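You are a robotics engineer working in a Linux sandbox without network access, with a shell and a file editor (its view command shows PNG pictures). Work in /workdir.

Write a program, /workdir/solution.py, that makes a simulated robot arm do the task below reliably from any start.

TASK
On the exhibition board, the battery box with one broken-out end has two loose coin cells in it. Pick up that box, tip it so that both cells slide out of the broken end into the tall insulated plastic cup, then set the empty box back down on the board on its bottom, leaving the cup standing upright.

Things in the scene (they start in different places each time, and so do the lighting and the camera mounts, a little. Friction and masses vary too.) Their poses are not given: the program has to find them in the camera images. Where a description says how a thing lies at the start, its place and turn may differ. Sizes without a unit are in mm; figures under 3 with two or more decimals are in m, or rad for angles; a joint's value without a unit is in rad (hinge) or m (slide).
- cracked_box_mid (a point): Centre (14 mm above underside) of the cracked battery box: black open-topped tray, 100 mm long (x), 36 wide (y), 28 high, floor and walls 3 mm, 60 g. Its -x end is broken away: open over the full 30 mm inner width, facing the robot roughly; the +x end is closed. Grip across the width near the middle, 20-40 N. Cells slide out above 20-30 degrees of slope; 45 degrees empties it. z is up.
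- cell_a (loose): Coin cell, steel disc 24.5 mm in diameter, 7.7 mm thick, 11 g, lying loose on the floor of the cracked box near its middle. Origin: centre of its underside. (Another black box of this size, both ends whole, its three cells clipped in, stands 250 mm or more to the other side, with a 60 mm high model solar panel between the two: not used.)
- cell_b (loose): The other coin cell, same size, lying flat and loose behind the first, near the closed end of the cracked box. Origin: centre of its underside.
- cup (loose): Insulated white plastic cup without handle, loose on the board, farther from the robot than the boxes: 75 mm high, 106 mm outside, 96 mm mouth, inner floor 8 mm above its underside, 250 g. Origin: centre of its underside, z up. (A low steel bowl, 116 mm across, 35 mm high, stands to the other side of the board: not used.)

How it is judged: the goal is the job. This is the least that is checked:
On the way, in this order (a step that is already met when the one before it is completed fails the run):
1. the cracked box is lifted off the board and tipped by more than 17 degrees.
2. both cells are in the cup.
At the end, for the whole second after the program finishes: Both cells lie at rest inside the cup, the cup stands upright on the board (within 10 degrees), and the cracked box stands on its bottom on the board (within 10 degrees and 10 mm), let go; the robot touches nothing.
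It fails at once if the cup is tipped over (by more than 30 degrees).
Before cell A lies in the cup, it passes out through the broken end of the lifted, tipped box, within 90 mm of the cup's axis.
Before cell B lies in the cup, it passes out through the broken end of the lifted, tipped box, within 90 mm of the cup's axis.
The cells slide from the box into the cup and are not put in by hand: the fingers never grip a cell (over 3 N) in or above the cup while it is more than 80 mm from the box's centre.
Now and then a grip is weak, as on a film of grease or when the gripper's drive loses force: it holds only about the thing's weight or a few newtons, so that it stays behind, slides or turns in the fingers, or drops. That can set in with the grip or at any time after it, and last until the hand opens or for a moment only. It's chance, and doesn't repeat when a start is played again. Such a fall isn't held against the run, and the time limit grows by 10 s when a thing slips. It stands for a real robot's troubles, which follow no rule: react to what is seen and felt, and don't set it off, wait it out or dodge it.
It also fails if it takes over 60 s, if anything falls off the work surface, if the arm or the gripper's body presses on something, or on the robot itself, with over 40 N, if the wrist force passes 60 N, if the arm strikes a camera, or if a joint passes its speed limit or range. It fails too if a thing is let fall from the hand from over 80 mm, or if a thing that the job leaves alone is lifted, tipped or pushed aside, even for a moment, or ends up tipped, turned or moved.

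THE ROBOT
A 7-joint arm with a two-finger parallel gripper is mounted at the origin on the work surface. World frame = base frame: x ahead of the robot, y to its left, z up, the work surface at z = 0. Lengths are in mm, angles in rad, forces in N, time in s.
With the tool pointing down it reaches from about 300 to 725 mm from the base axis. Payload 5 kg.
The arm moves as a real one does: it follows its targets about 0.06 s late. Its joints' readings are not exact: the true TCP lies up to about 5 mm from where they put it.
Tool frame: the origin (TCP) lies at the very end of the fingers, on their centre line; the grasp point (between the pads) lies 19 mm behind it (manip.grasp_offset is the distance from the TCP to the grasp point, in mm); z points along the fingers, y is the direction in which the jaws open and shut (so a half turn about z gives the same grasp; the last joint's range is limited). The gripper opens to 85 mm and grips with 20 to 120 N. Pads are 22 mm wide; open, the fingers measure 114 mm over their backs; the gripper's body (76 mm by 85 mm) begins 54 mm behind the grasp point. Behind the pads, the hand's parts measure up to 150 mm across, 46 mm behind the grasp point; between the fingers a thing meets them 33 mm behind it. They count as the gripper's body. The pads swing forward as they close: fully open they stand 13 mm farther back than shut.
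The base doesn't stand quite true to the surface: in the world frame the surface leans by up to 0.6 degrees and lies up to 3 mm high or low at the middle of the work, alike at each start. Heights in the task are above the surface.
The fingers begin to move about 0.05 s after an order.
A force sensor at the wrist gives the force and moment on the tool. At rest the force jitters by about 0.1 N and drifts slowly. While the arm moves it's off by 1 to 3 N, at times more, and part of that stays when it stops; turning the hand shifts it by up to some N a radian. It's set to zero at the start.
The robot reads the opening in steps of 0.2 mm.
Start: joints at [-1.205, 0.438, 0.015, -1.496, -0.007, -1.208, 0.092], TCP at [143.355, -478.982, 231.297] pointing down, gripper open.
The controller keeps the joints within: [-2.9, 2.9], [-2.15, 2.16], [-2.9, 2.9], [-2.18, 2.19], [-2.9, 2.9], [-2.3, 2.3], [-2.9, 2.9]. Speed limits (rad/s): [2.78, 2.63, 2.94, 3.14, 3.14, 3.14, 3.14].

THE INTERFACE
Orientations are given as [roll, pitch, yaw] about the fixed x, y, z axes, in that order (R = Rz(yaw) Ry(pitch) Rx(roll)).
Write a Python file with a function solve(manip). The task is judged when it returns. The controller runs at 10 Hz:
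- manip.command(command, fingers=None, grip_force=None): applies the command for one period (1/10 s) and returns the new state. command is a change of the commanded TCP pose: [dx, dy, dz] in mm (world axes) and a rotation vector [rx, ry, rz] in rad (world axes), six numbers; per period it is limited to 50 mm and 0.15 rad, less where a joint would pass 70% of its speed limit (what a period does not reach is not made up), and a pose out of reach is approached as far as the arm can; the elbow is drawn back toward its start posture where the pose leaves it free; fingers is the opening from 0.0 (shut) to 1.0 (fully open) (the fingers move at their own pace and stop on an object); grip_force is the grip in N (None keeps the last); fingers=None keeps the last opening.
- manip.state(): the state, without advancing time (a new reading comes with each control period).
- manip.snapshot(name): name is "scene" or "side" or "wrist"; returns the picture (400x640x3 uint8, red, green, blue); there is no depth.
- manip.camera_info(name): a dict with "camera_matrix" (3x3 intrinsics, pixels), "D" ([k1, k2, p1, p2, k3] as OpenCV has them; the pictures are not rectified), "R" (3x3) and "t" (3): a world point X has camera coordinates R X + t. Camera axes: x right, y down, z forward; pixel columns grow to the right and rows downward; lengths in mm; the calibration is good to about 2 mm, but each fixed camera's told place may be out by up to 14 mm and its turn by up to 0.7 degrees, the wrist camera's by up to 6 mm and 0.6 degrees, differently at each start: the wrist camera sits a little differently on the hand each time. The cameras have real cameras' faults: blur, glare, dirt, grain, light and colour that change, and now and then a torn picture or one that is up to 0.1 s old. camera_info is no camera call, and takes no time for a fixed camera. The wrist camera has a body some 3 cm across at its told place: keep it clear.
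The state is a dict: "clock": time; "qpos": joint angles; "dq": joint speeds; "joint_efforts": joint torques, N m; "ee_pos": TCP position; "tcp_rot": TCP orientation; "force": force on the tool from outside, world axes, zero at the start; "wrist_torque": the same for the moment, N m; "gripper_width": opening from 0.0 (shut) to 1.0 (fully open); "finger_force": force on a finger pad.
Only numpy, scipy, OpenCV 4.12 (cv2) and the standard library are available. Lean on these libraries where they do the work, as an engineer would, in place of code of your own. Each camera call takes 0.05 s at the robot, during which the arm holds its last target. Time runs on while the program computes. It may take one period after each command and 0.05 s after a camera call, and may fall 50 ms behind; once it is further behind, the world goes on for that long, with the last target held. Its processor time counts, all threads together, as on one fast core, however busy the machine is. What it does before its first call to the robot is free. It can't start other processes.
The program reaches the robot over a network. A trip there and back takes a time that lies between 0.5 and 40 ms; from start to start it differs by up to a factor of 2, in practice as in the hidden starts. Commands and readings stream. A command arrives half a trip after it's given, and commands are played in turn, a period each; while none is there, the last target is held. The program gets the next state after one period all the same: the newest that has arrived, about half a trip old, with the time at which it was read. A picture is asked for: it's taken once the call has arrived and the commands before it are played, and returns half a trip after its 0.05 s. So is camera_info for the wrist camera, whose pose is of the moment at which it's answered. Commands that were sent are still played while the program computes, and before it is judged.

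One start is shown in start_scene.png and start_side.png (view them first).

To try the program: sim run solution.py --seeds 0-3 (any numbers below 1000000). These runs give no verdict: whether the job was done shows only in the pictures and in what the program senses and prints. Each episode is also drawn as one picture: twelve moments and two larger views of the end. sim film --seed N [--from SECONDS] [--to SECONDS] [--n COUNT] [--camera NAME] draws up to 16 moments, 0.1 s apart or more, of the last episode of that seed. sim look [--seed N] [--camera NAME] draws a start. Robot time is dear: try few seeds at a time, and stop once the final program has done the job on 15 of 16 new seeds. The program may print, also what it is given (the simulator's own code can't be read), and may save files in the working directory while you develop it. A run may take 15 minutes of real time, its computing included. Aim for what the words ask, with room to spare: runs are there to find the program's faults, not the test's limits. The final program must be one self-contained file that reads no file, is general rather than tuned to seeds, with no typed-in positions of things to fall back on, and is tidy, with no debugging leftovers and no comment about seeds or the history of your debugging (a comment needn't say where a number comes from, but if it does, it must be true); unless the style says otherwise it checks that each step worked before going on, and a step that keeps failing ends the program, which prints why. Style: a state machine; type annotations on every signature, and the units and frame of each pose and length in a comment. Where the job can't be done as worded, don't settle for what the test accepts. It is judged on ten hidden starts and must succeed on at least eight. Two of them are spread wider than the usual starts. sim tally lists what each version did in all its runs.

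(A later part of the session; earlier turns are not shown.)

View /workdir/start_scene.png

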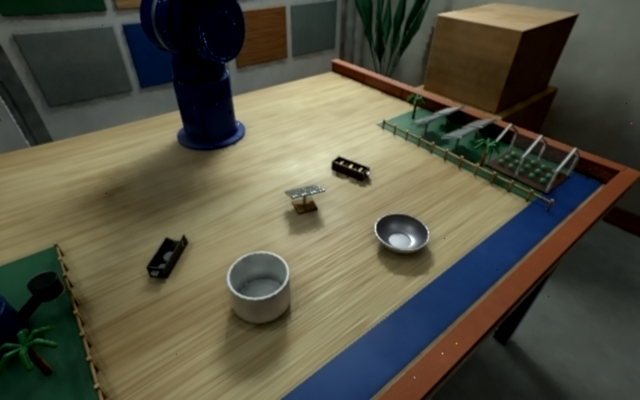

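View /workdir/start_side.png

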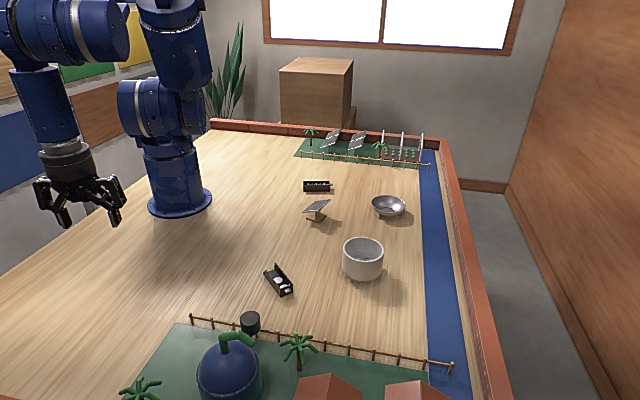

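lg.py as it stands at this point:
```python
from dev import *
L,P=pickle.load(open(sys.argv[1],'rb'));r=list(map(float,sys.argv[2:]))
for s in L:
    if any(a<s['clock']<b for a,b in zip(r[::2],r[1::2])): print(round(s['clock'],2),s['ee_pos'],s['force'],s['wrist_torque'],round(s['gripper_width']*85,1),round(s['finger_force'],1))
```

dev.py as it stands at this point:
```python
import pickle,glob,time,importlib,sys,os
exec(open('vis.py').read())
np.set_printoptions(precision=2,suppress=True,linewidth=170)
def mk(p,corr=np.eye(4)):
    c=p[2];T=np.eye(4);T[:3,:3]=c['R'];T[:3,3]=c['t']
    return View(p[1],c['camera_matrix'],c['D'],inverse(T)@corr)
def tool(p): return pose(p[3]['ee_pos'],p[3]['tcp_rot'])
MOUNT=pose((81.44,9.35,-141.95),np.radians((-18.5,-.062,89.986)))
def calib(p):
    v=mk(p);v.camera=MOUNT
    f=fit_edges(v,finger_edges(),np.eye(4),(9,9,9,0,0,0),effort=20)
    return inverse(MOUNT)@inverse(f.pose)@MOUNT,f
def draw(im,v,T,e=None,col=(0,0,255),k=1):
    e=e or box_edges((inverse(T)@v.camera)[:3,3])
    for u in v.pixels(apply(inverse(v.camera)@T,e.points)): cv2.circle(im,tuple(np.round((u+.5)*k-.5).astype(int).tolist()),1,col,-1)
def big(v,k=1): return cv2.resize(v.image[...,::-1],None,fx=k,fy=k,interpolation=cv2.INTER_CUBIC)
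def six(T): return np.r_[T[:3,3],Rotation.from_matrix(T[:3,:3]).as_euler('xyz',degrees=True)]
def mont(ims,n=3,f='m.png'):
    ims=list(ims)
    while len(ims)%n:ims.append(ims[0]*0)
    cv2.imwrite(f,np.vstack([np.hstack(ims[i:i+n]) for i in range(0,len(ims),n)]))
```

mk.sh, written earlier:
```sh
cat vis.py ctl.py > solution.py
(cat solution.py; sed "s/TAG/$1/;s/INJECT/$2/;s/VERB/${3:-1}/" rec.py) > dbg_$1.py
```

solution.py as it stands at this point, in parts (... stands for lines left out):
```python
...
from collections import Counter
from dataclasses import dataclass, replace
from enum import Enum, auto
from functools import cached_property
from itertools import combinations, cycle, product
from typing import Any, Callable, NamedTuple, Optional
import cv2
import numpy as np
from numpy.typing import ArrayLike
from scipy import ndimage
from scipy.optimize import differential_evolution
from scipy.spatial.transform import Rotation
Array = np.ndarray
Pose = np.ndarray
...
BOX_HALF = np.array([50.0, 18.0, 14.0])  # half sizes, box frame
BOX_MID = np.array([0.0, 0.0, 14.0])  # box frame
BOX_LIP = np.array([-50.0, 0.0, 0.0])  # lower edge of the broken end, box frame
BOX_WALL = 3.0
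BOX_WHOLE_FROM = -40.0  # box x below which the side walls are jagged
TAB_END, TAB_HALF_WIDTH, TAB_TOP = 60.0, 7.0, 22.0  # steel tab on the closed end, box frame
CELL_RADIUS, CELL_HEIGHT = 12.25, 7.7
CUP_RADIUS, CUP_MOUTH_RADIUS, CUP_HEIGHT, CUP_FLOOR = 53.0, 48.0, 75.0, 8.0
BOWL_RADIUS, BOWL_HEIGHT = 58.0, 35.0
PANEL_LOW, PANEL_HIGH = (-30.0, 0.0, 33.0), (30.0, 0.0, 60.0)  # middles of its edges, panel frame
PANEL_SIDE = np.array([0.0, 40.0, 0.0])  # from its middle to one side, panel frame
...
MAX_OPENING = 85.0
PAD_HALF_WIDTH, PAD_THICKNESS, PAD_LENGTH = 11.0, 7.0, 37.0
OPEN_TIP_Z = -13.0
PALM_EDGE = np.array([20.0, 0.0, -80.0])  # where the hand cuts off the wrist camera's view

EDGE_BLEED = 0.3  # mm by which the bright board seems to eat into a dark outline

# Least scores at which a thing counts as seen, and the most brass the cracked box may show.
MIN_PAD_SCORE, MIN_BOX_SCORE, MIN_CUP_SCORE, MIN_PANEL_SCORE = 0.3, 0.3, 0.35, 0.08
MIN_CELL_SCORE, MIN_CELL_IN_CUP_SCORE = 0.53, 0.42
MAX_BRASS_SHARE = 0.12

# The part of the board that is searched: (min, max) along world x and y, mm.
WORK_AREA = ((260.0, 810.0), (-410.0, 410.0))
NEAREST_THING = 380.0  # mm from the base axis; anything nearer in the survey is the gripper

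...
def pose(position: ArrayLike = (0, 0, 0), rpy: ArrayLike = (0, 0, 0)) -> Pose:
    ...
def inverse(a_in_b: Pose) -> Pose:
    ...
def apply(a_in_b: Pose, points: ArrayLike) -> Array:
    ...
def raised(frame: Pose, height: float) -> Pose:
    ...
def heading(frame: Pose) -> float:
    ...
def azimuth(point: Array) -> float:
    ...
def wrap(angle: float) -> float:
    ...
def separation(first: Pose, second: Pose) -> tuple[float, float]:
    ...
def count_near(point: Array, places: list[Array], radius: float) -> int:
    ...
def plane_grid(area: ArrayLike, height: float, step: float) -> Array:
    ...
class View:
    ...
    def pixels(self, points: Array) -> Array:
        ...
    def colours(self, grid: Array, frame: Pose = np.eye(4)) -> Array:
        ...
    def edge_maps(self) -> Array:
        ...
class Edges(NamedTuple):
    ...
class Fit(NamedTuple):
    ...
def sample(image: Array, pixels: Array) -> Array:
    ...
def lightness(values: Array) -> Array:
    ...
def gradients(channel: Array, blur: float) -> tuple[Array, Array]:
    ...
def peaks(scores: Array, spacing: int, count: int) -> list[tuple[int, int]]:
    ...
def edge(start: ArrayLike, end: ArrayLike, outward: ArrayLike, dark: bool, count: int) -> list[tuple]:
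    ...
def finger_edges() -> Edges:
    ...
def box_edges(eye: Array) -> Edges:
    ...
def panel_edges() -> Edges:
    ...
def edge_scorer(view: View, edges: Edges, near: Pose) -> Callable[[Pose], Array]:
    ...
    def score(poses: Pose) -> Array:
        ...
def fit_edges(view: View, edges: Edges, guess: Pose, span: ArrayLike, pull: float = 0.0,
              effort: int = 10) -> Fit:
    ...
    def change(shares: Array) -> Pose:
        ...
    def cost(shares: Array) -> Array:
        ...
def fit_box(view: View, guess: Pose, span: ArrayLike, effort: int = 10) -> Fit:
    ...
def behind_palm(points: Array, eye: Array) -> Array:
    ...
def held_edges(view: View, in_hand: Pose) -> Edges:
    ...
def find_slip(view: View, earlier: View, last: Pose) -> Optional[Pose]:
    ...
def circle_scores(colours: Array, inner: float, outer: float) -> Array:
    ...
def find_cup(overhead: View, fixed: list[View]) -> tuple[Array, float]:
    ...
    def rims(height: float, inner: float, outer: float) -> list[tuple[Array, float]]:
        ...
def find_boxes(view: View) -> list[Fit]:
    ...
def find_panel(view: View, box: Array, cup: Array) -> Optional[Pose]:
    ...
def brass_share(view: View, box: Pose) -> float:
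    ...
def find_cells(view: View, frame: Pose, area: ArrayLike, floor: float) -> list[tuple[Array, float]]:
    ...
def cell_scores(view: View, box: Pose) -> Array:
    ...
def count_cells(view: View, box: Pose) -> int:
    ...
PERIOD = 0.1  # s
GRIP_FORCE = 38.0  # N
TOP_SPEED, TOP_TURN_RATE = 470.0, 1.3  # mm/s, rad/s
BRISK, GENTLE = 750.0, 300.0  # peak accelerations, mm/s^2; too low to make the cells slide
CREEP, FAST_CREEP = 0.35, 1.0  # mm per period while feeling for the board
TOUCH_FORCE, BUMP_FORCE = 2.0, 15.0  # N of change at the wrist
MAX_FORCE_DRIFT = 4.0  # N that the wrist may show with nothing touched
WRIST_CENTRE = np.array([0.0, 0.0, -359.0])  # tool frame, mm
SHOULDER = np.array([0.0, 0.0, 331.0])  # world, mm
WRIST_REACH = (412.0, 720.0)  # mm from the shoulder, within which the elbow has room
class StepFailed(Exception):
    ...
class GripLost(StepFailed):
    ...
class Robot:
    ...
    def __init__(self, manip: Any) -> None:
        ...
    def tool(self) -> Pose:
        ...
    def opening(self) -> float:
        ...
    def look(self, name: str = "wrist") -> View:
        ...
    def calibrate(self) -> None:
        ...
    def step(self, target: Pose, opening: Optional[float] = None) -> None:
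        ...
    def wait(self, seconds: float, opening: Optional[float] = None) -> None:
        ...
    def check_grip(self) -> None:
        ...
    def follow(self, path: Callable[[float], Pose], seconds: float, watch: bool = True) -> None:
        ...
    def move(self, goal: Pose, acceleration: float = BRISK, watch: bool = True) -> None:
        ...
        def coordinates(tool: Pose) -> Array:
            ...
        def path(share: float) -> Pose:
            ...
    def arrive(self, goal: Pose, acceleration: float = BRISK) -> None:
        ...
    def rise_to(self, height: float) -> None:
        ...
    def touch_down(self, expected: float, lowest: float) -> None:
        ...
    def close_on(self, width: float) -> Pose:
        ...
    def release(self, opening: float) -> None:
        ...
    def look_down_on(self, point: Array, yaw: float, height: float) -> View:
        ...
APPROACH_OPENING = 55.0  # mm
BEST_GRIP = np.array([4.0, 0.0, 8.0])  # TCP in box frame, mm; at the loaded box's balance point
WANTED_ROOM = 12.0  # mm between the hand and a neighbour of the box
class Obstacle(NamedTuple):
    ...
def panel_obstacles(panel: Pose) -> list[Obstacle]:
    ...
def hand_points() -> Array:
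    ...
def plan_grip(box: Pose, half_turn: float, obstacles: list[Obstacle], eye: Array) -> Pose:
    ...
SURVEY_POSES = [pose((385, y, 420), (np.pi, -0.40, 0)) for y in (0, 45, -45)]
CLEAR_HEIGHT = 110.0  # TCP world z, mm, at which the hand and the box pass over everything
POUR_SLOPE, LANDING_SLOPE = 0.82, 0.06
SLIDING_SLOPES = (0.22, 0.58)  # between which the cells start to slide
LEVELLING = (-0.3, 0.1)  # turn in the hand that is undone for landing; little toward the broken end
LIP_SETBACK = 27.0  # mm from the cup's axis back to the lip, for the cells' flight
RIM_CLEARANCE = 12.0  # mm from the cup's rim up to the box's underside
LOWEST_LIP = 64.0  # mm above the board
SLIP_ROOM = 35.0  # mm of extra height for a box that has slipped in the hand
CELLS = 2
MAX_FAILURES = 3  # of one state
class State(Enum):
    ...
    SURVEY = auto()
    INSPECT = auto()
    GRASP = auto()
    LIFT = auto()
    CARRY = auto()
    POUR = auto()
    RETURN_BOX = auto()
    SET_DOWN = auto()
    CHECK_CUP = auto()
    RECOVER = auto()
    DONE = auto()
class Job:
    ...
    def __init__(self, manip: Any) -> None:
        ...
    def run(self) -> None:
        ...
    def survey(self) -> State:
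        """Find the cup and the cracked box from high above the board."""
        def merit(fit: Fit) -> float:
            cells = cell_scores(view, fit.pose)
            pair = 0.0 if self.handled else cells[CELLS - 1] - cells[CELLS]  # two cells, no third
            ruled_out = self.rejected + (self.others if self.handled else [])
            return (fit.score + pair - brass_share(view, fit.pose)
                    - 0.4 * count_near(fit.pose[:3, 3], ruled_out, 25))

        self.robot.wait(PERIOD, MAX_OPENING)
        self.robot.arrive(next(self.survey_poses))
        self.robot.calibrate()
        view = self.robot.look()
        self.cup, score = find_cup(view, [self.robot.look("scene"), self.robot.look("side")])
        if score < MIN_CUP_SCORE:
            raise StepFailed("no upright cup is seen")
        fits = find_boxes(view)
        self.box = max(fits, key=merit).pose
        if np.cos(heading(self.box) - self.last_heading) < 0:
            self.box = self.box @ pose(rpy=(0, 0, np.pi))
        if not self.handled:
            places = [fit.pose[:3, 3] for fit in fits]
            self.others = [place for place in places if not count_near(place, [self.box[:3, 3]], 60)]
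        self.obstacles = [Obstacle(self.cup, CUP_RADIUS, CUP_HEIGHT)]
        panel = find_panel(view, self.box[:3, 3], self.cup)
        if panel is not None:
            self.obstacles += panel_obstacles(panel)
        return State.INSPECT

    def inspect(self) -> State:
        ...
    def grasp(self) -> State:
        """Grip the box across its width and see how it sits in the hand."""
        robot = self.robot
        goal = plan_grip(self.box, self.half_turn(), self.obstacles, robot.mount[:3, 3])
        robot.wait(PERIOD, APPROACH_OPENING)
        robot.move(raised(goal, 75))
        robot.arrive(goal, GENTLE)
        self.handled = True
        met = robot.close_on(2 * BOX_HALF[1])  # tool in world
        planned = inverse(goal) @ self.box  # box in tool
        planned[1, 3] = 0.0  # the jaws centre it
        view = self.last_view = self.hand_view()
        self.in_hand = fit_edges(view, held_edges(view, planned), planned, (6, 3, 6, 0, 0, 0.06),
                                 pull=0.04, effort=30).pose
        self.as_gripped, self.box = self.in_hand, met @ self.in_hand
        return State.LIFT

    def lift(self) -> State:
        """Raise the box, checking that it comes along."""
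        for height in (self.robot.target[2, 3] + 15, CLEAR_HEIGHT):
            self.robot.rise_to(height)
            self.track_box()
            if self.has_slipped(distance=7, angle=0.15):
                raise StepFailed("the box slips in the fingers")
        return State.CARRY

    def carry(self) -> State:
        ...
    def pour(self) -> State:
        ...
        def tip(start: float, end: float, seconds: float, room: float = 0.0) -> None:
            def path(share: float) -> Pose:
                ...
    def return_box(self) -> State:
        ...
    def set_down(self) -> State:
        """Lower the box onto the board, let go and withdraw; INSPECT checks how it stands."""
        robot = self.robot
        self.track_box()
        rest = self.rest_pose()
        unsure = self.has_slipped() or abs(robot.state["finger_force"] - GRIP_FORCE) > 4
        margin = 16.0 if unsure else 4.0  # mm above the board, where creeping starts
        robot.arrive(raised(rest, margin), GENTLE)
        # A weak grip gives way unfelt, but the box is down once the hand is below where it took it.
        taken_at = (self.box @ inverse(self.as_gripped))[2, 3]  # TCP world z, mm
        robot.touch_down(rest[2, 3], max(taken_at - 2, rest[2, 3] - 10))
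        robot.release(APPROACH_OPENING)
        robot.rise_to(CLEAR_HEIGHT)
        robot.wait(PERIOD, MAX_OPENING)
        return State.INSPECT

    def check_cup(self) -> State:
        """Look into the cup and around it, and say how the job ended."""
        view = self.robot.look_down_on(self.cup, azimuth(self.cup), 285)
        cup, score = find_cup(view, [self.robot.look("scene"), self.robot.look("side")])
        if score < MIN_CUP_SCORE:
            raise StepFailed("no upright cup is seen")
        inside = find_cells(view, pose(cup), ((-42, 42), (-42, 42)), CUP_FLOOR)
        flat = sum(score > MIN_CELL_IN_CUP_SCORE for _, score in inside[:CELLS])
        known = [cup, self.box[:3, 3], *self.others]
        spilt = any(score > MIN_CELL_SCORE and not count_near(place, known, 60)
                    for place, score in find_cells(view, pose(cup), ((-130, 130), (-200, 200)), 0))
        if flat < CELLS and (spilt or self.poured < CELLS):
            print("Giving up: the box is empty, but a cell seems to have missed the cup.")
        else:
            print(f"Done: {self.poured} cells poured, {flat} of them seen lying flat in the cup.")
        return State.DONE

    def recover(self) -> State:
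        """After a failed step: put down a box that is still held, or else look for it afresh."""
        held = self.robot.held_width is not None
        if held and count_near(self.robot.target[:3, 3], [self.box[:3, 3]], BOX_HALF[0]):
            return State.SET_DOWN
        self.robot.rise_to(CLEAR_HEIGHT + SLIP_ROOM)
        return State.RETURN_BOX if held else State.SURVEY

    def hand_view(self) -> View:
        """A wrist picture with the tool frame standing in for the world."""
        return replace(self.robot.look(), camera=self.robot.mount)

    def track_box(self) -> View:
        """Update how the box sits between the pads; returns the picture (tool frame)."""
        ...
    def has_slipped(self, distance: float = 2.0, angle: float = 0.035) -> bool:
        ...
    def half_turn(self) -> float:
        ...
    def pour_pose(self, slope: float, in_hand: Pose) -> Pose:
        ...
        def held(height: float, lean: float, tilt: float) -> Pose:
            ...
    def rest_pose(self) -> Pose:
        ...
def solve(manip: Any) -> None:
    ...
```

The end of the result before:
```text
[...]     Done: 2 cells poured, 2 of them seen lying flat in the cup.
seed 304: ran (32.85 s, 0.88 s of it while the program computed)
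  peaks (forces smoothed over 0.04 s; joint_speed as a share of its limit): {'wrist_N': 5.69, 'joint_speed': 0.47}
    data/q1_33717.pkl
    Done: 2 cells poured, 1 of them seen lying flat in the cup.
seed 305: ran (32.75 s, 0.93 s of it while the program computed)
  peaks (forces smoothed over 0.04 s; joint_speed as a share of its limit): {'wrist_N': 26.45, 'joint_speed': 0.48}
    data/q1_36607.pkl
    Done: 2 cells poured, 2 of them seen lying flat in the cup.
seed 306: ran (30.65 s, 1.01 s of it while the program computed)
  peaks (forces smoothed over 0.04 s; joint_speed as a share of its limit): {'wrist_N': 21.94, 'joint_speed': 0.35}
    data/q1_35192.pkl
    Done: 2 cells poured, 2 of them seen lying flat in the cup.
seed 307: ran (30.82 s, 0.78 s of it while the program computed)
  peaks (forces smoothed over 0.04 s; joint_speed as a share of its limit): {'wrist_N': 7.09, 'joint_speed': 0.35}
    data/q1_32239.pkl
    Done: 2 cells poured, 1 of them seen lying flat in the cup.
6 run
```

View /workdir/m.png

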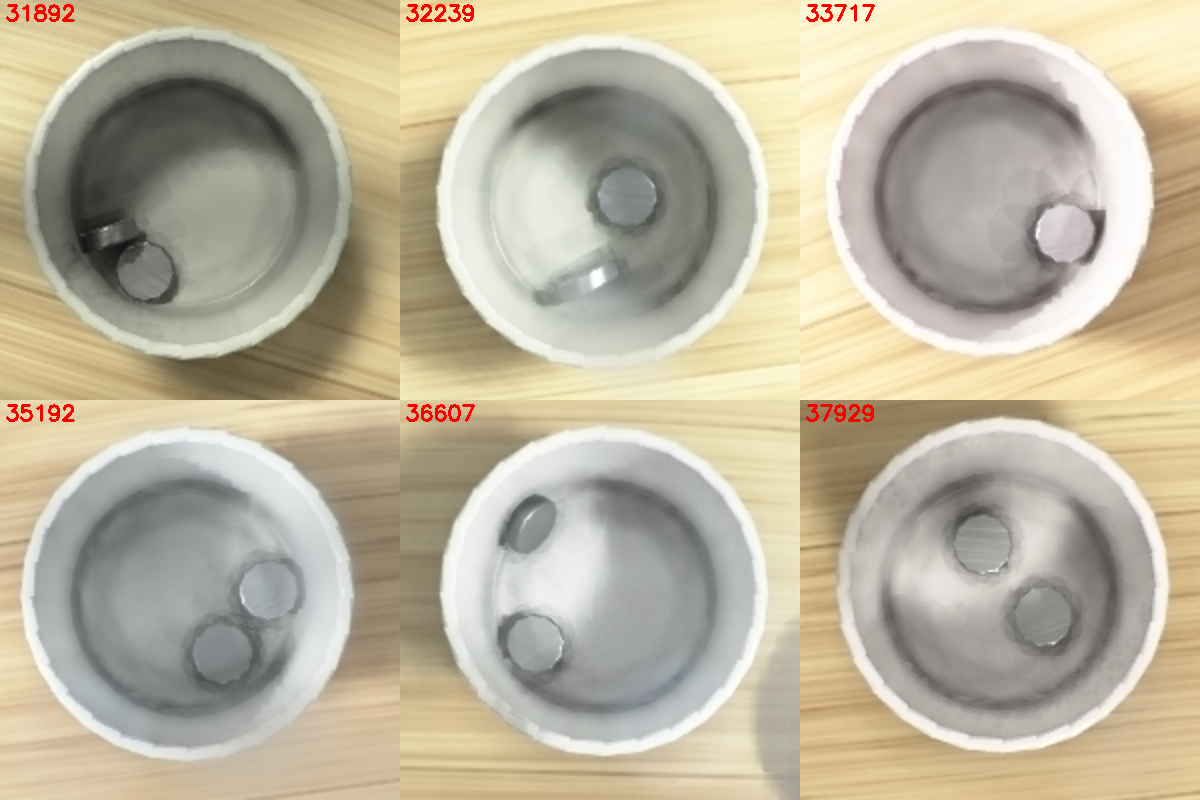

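```bash
cd /workdir; python3 lg.py data/q1_31892.pkl 8.3 9.4; echo; python3 lg.py data/p8_33279.pkl 21.9 23.2; python3 - <<'E'
from dev import *
for f in sorted(glob.glob('data/[pqi][1-9]*')):
    L,P=pickle.load(open(f,'rb'))
    e=[(round(b['clock'],1),round(b['gripper_width']*85,1),round(b['finger_force'])) for a,b in zip(L,L[1:]) if 34<b['gripper_width']*85<36.3 and 34<a['gripper_width']*85<36.3 and abs(a['finger_force']-b['finger_force'])>5]
    if e:print(f,e)
E
for s in 307 304; do sim film --seed $s --from 29.5 --to 33 --n 4 --camera wrist; done
```

```text
8.37 [ 541.28 -155.76    2.  ] [-0.01  3.46  0.  ] [ 0.05 -0.   -0.1 ] 36.5 0.0
8.47 [ 541.41 -155.84    2.15] [-1.3   3.58 23.72] [ 0.31  0.25 -0.08] 35.2 39.0
8.57 [ 541.34 -155.75    2.02] [0.44 2.01 3.41] [-0.11 -0.17 -0.11] 35.0 39.1
8.67 [ 540.8  -155.74    2.49] [-0.96  4.02 -1.19] [ 0.04  0.01 -0.11] 35.5 14.6
8.77 [ 539.93 -155.66    4.89] [-0.64  3.8   0.51] [ 0.03  0.02 -0.09] 39.2 0.0
8.87 [ 540.68 -155.45    7.04] [-0.74  3.44 -0.3 ] [ 0.02  0.   -0.09] 53.7 0.0
8.97 [ 540.89 -154.93    7.85] [-0.69  3.37  0.09] [ 0.05  0.01 -0.1 ] 56.0 0.0
9.07 [ 540.76 -154.66    7.97] [-0.11  3.37  0.29] [ 0.03  0.01 -0.09] 56.0 0.0
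9.17 [ 540.22 -154.72    8.  ] [ 0.21  3.38 -0.07] [ 0.03  0.01 -0.08] 56.0 0.0
9.27 [ 539.15 -154.91    9.45] [ 0.07  3.24 -0.03] [ 0.03  0.03 -0.08] 56.0 0.0
9.37 [ 538.92 -154.8    15.86] [ 0.04  2.29 -0.32] [ 0.04  0.   -0.09] 56.0 0.0

22.0 [559.77  84.91   3.83] [ 2.19  2.03 16.87] [ 0.49 -0.5   0.01] 35.0 38.6
22.1 [559.74  84.98   3.84] [ 3.59 -0.77 14.24] [-0.04 -0.7  -0.03] 35.0 38.3
22.2 [559.23  84.83   4.38] [-0.13  0.44 -0.86] [-0.01 -0.06  0.01] 35.4 21.1
22.46 [558.8   84.56   9.59] [-0.16 -0.13 -0.52] [ 0.01 -0.   -0.  ] 35.5 16.3
22.56 [557.69  84.19  11.75] [ 0.79 -0.06 -0.45] [ 0.   -0.02 -0.01] 34.8 44.4
22.66 [556.86  83.71  17.51] [-1.07 -0.99  0.46] [-0.01  0.02 -0.02] 34.8 44.4
22.76 [559.2   84.56  24.92] [-1.03  0.15 -0.34] [-0.   -0.01 -0.  ] 34.8 44.4
23.17 [560.54  85.18  27.7 ] [-0.36  0.07 -0.72] [-0.01  0.   -0.01] 34.8 44.4
data/i3_37797.pkl [(9.3, 35.7, 6), (9.4, 34.8, 44)]
data/i4_33750.pkl [(20.7, 35.7, 9), (20.8, 34.8, 45)]
data/p2_33750.pkl [(21.1, 35.0, 43)]
data/p8_33279.pkl [(22.2, 35.4, 21), (22.6, 34.8, 44)]
data/q1_31892.pkl [(8.7, 35.5, 15)]
data/q1_36607.pkl [(8.7, 35.4, 21)]
picture: /workdir/pics/part_3_307.png
picture: /workdir/pics/part_4_304.png
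```

```bash
cd /workdir; python3 lg.py data/q1_36607.pkl 8.3 11 15 15.3 22 22.3; python3 - <<'E'
import cv2,numpy as np
R=[]
for f in('pics/part_3_307.png','pics/part_4_304.png'):
    im=cv2.imread(f);print(im.shape);R.append(im)
cv2.imwrite('m.png',np.vstack(R))
E
```

View /workdir/m.png

```text
8.39 [ 397.45 -256.68    2.76] [0.37 0.5  0.24] [-0. -0. -0.] 37.6 0.0
8.49 [ 397.52 -256.72    2.86] [ 1.36  7.02 26.95] [ 1.3  -0.22  0.04] 35.2 37.5
8.59 [ 397.5  -256.71    2.88] [ 3.91  3.15 16.27] [ 0.54 -0.67  0.02] 35.2 36.2
8.69 [ 396.1  -256.07    3.3 ] [ 0.65  0.71 -0.78] [-0.01  0.   -0.  ] 35.4 21.0
8.95 [ 395.64 -256.67    8.56] [ 0.36  0.58 -1.14] [0.   0.01 0.  ] 35.5 16.3
9.05 [ 396.12 -256.77   11.02] [ 0.06  0.59 -1.19] [0.02 0.01 0.01] 35.5 16.3
9.15 [ 396.22 -256.81   16.95] [-0.16  1.17 -1.26] [ 0.01 -0.01  0.01] 35.5 16.3
9.25 [ 397.71 -257.76   24.18] [-0.44 -0.19  0.47] [-0.01  0.    0.  ] 35.5 16.3
9.52 [ 398.41 -258.25   27.07] [ 0.41  0.74 -0.83] [0.01 0.01 0.02] 35.5 16.3
9.62 [ 396.92 -257.38   27.06] [ 1.44  0.43 -0.92] [0.   0.01 0.01] 35.5 16.3
9.72 [ 394.81 -255.92   30.24] [ 0.17 -0.16 -1.25] [0.02 0.01 0.02] 35.5 16.3
9.82 [ 394.77 -255.88   42.25] [ 0.04 -0.03 -0.68] [ 0.01 -0.01  0.  ] 35.5 16.3
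9.92 [ 396.04 -256.35   60.38] [-0.34  2.09 -3.03] [-0.   -0.01 -0.  ] 35.5 16.3
10.02 [ 397.28 -256.37   79.33] [ 0.25  0.69 -0.66] [ 0.   -0.01  0.01] 35.5 16.3
10.12 [ 398.43 -256.24   95.61] [-0.27 -1.13 -0.7 ] [ 0.   -0.    0.01] 35.5 16.3
10.22 [ 398.93 -256.64  106.7 ] [ 0.86 -0.06 -0.07] [-0.    0.02 -0.01] 35.5 16.3
10.32 [ 398.53 -257.18  111.19] [0.5  0.6  0.02] [ 0.01 -0.   -0.  ] 35.5 16.3
10.58 [ 397.71 -257.56  111.46] [ 0.29  0.62 -0.59] [-0.    0.01  0.01] 35.5 16.3
10.68 [ 398.04 -257.41  111.6 ] [-0.33  0.04 -0.92] [-0.04  0.01 -0.01] 35.5 16.3
10.78 [ 402.24 -255.16  112.78] [-0.06 -0.25 -0.35] [-0.03  0.05  0.01] 35.5 16.3
10.88 [ 412.13 -249.49  113.18] [-1.29  1.01 -0.71] [-0.03  0.07 -0.01] 35.5 16.3
10.98 [ 427.16 -240.26  113.21] [-0.74  1.14 -0.34] [-0.09  0.07  0.  ] 35.5 16.3
15.05 [697.55 -49.   105.06] [-0.66 -0.13 -0.01] [0.32 0.11 0.02] 35.5 16.3
15.15 [697.38 -48.33 105.53] [-0.7  -0.26  0.4 ] [0.34 0.12 0.01] 35.5 16.3
15.25 [697.17 -47.68 105.88] [ 0.21 -0.8   0.07] [0.35 0.11 0.  ] 35.5 16.3
22.07 [ 397.37 -256.46   51.39] [-0.99  0.66 -0.29] [-0.01 -0.02 -0.01] 35.5 16.3
22.17 [ 397.5  -256.43   40.94] [-0.39  0.69 -0.02] [-0.02 -0.02  0.01] 35.5 16.3
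22.27 [ 397.5  -256.58   32.4 ] [ 0.42 -0.07 -0.75] [-0.02 -0.03 -0.01] 35.5 16.3
(900, 1200, 3)
(900, 1200, 3)
```

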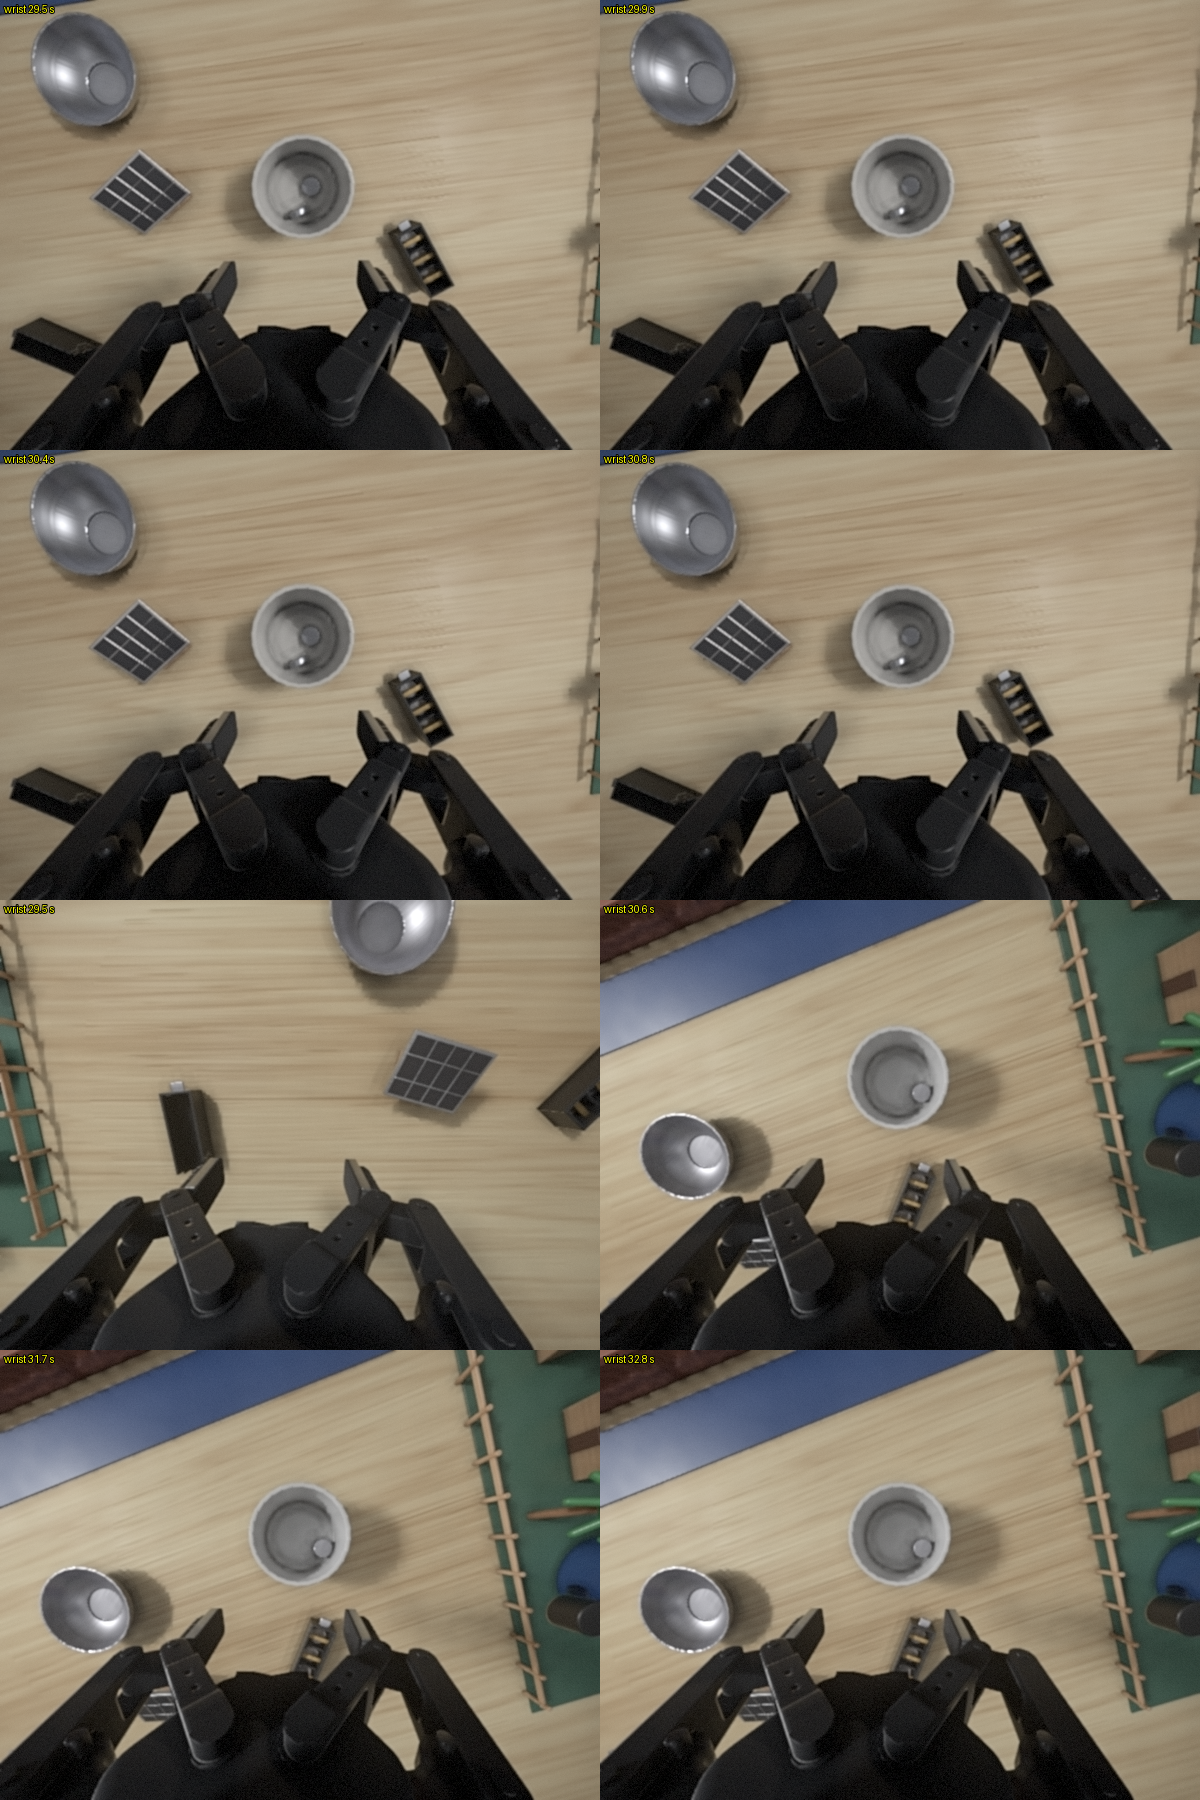

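```bash
cd /workdir; sim film --seed 304 --from 14.4 --to 15.9 --n 16 --camera wrist; python3 - <<'E'
from dev import *
W=[p for p in pickle.load(open('data/q1_33717.pkl','rb'))[1]]
w=[p for p in W if p[0]=='wrist'][-1]
mont([cv2.resize(w[1][125:190,310:414,::-1],(640,400),interpolation=cv2.INTER_CUBIC),W[-2][1][...,::-1],W[-1][1][...,::-1]])
E
```

View /workdir/pics/part_5_304.png

View /workdir/m.png

```text
picture: /workdir/pics/part_5_304.png
```

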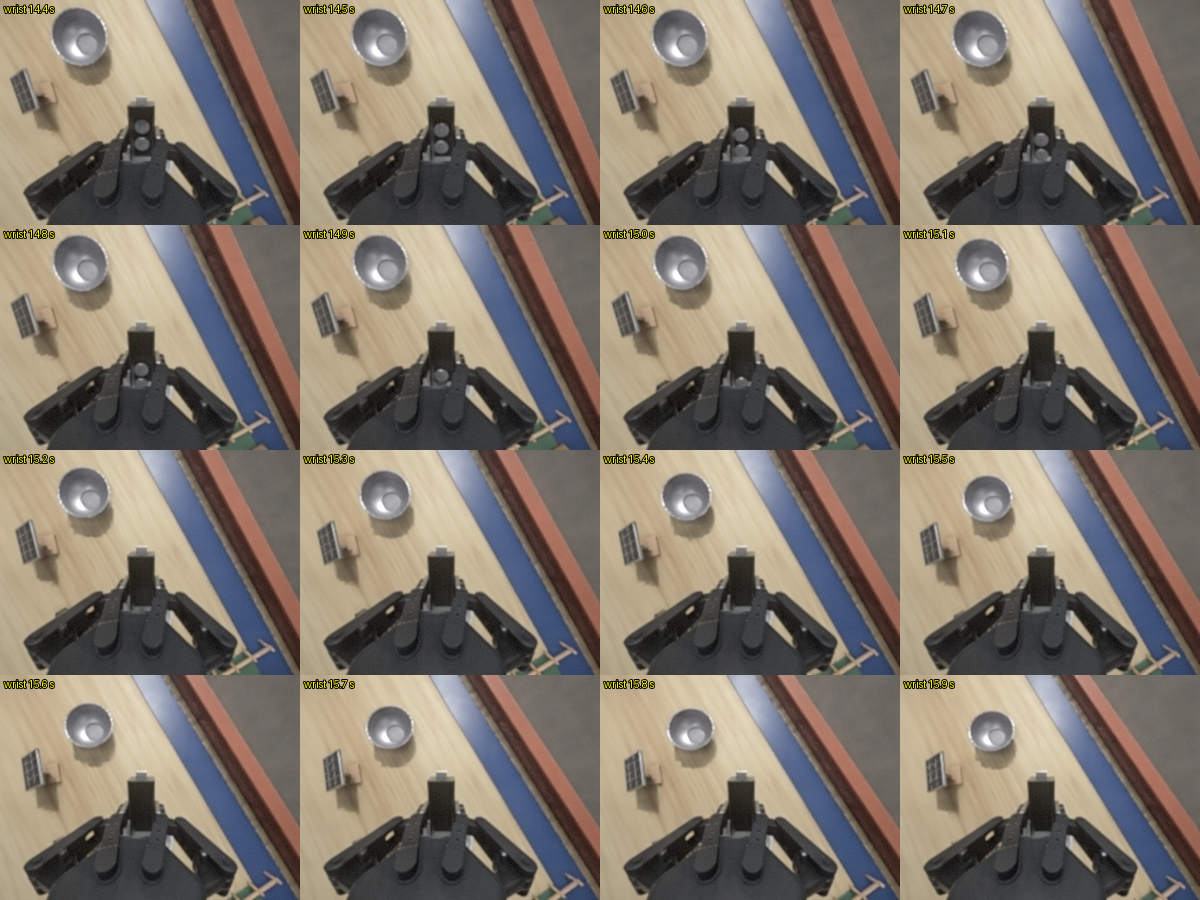

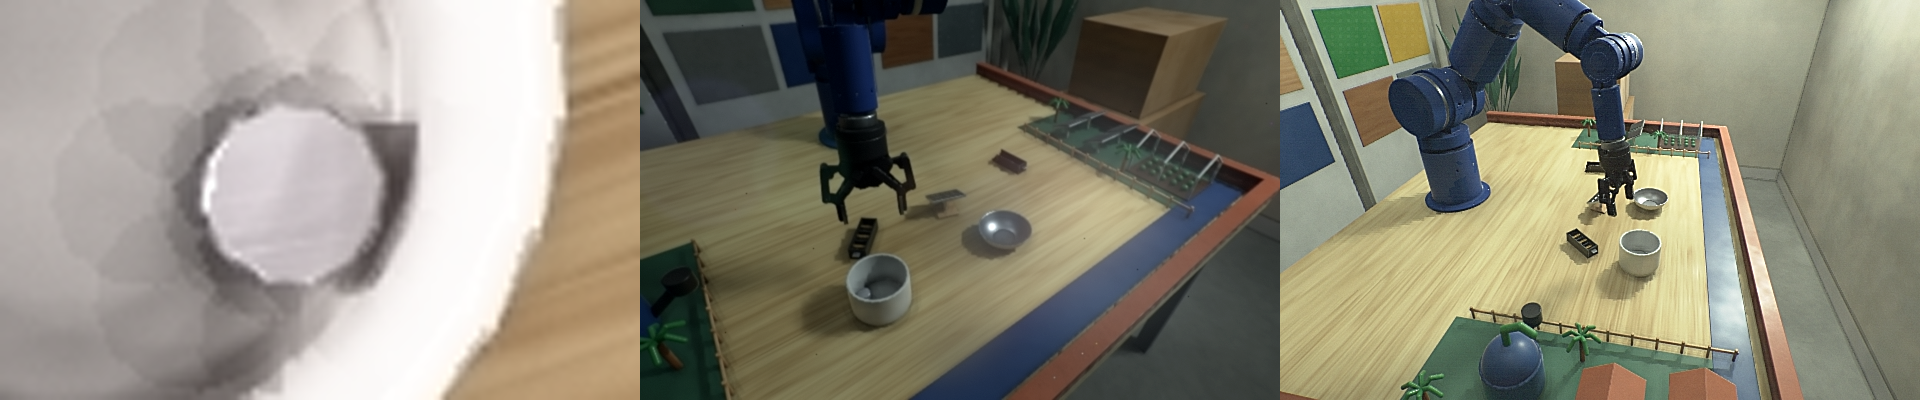

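```bash
cd /workdir; python3 - <<'E'
s=open('ctl.py').read()
def rep(a,b):
    global s
    assert a in s,a
    s=s.replace(a,b)
def sec(a,b,new):
    global s
    i=s.index(a);j=s.index(b,i);s=s[:i]+new+s[j:]
sec("        held = self.robot.held_width is not None","    def hand_view",'''        robot = self.robot
        held = robot.held_width is not None
        over_place = count_near(robot.target[:3, 3], [self.box[:3, 3]], BOX_HALF[0])
        low = robot.target[2, 3] < 40  # TCP world z, mm; from here the box cannot have gone far
        if held and over_place:
            return State.SET_DOWN
        robot.rise_to(CLEAR_HEIGHT + SLIP_ROOM)
        if held:
            return State.RETURN_BOX
        robot.wait(PERIOD, MAX_OPENING)
        return State.INSPECT if over_place and low else State.SURVEY

''')
rep('''                raise StepFailed("the box slips in the fingers")
''','''                raise StepFailed("the box slips in the fingers")
            if self.robot.state["finger_force"] < GRIP_FORCE / 4:
                raise StepFailed("the grip has lost its force")
''')
rep("        self.robot.wait(PERIOD, MAX_OPENING)\n        self.robot.arrive(next","        self.robot.arrive(next")
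rep("flat = sum(score > MIN_CELL_IN_CUP_SCORE for _, score in inside[:CELLS])","seen = sum(score > MIN_CELL_SCORE for _, score in inside[:CELLS])  # not if on edge or stacked")
rep("if flat < CELLS","if seen < CELLS");rep("{flat} of them seen lying flat in the cup.","{seen} of them made out in the cup.")
open('ctl.py','w').write(s)
s=open('vis.py').read()
rep("MIN_CELL_SCORE, MIN_CELL_IN_CUP_SCORE = 0.53, 0.42","MIN_CELL_SCORE = 0.53")
open('vis.py','w').write(s)
E
sh mk.sh q2 "('lift',1,4,40)" 0; python3 - <<'E'
import ast
for n in ast.walk(ast.parse(open('solution.py').read())):
    if isinstance(n,ast.Lambda) or isinstance(n,ast.FunctionDef) and (n.returns is None or any(a.annotation is None and a.arg!='self' for a in n.args.args)): print('unannotated',n.lineno)
E
grep -n "print(\|seed" solution.py; sim run dbg_q2.py --seeds 101
```

```text
unused ['solve'] long []
751:                print(f"{self.robot.state['clock']:.1f} s, {state.name}: {reason}")
759:                    print(f"Giving up: {state.name} failed {MAX_FAILURES} times.")
904:            print("Giving up: the box is empty, but a cell seems to have missed the cup.")
906:            print(f"Done: {self.poured} cells poured, {seen} of them made out in the cup.")
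seed 101: ran (36.17 s, 1.34 s of it while the program computed)
  peaks (forces smoothed over 0.04 s; joint_speed as a share of its limit): {'wrist_N': 21.6, 'joint_speed': 0.4}
  printed:
    data/q2_30920.pkl
    9.3 s, LIFT: the box slips in the fingers
    9.9 s, SET_DOWN: the box slipped out of the fingers
    Done: 2 cells poured, 2 of them made out in the cup.
seed 101 drawn, picture: /workdir/pics/film_62_101.png
1 run
```

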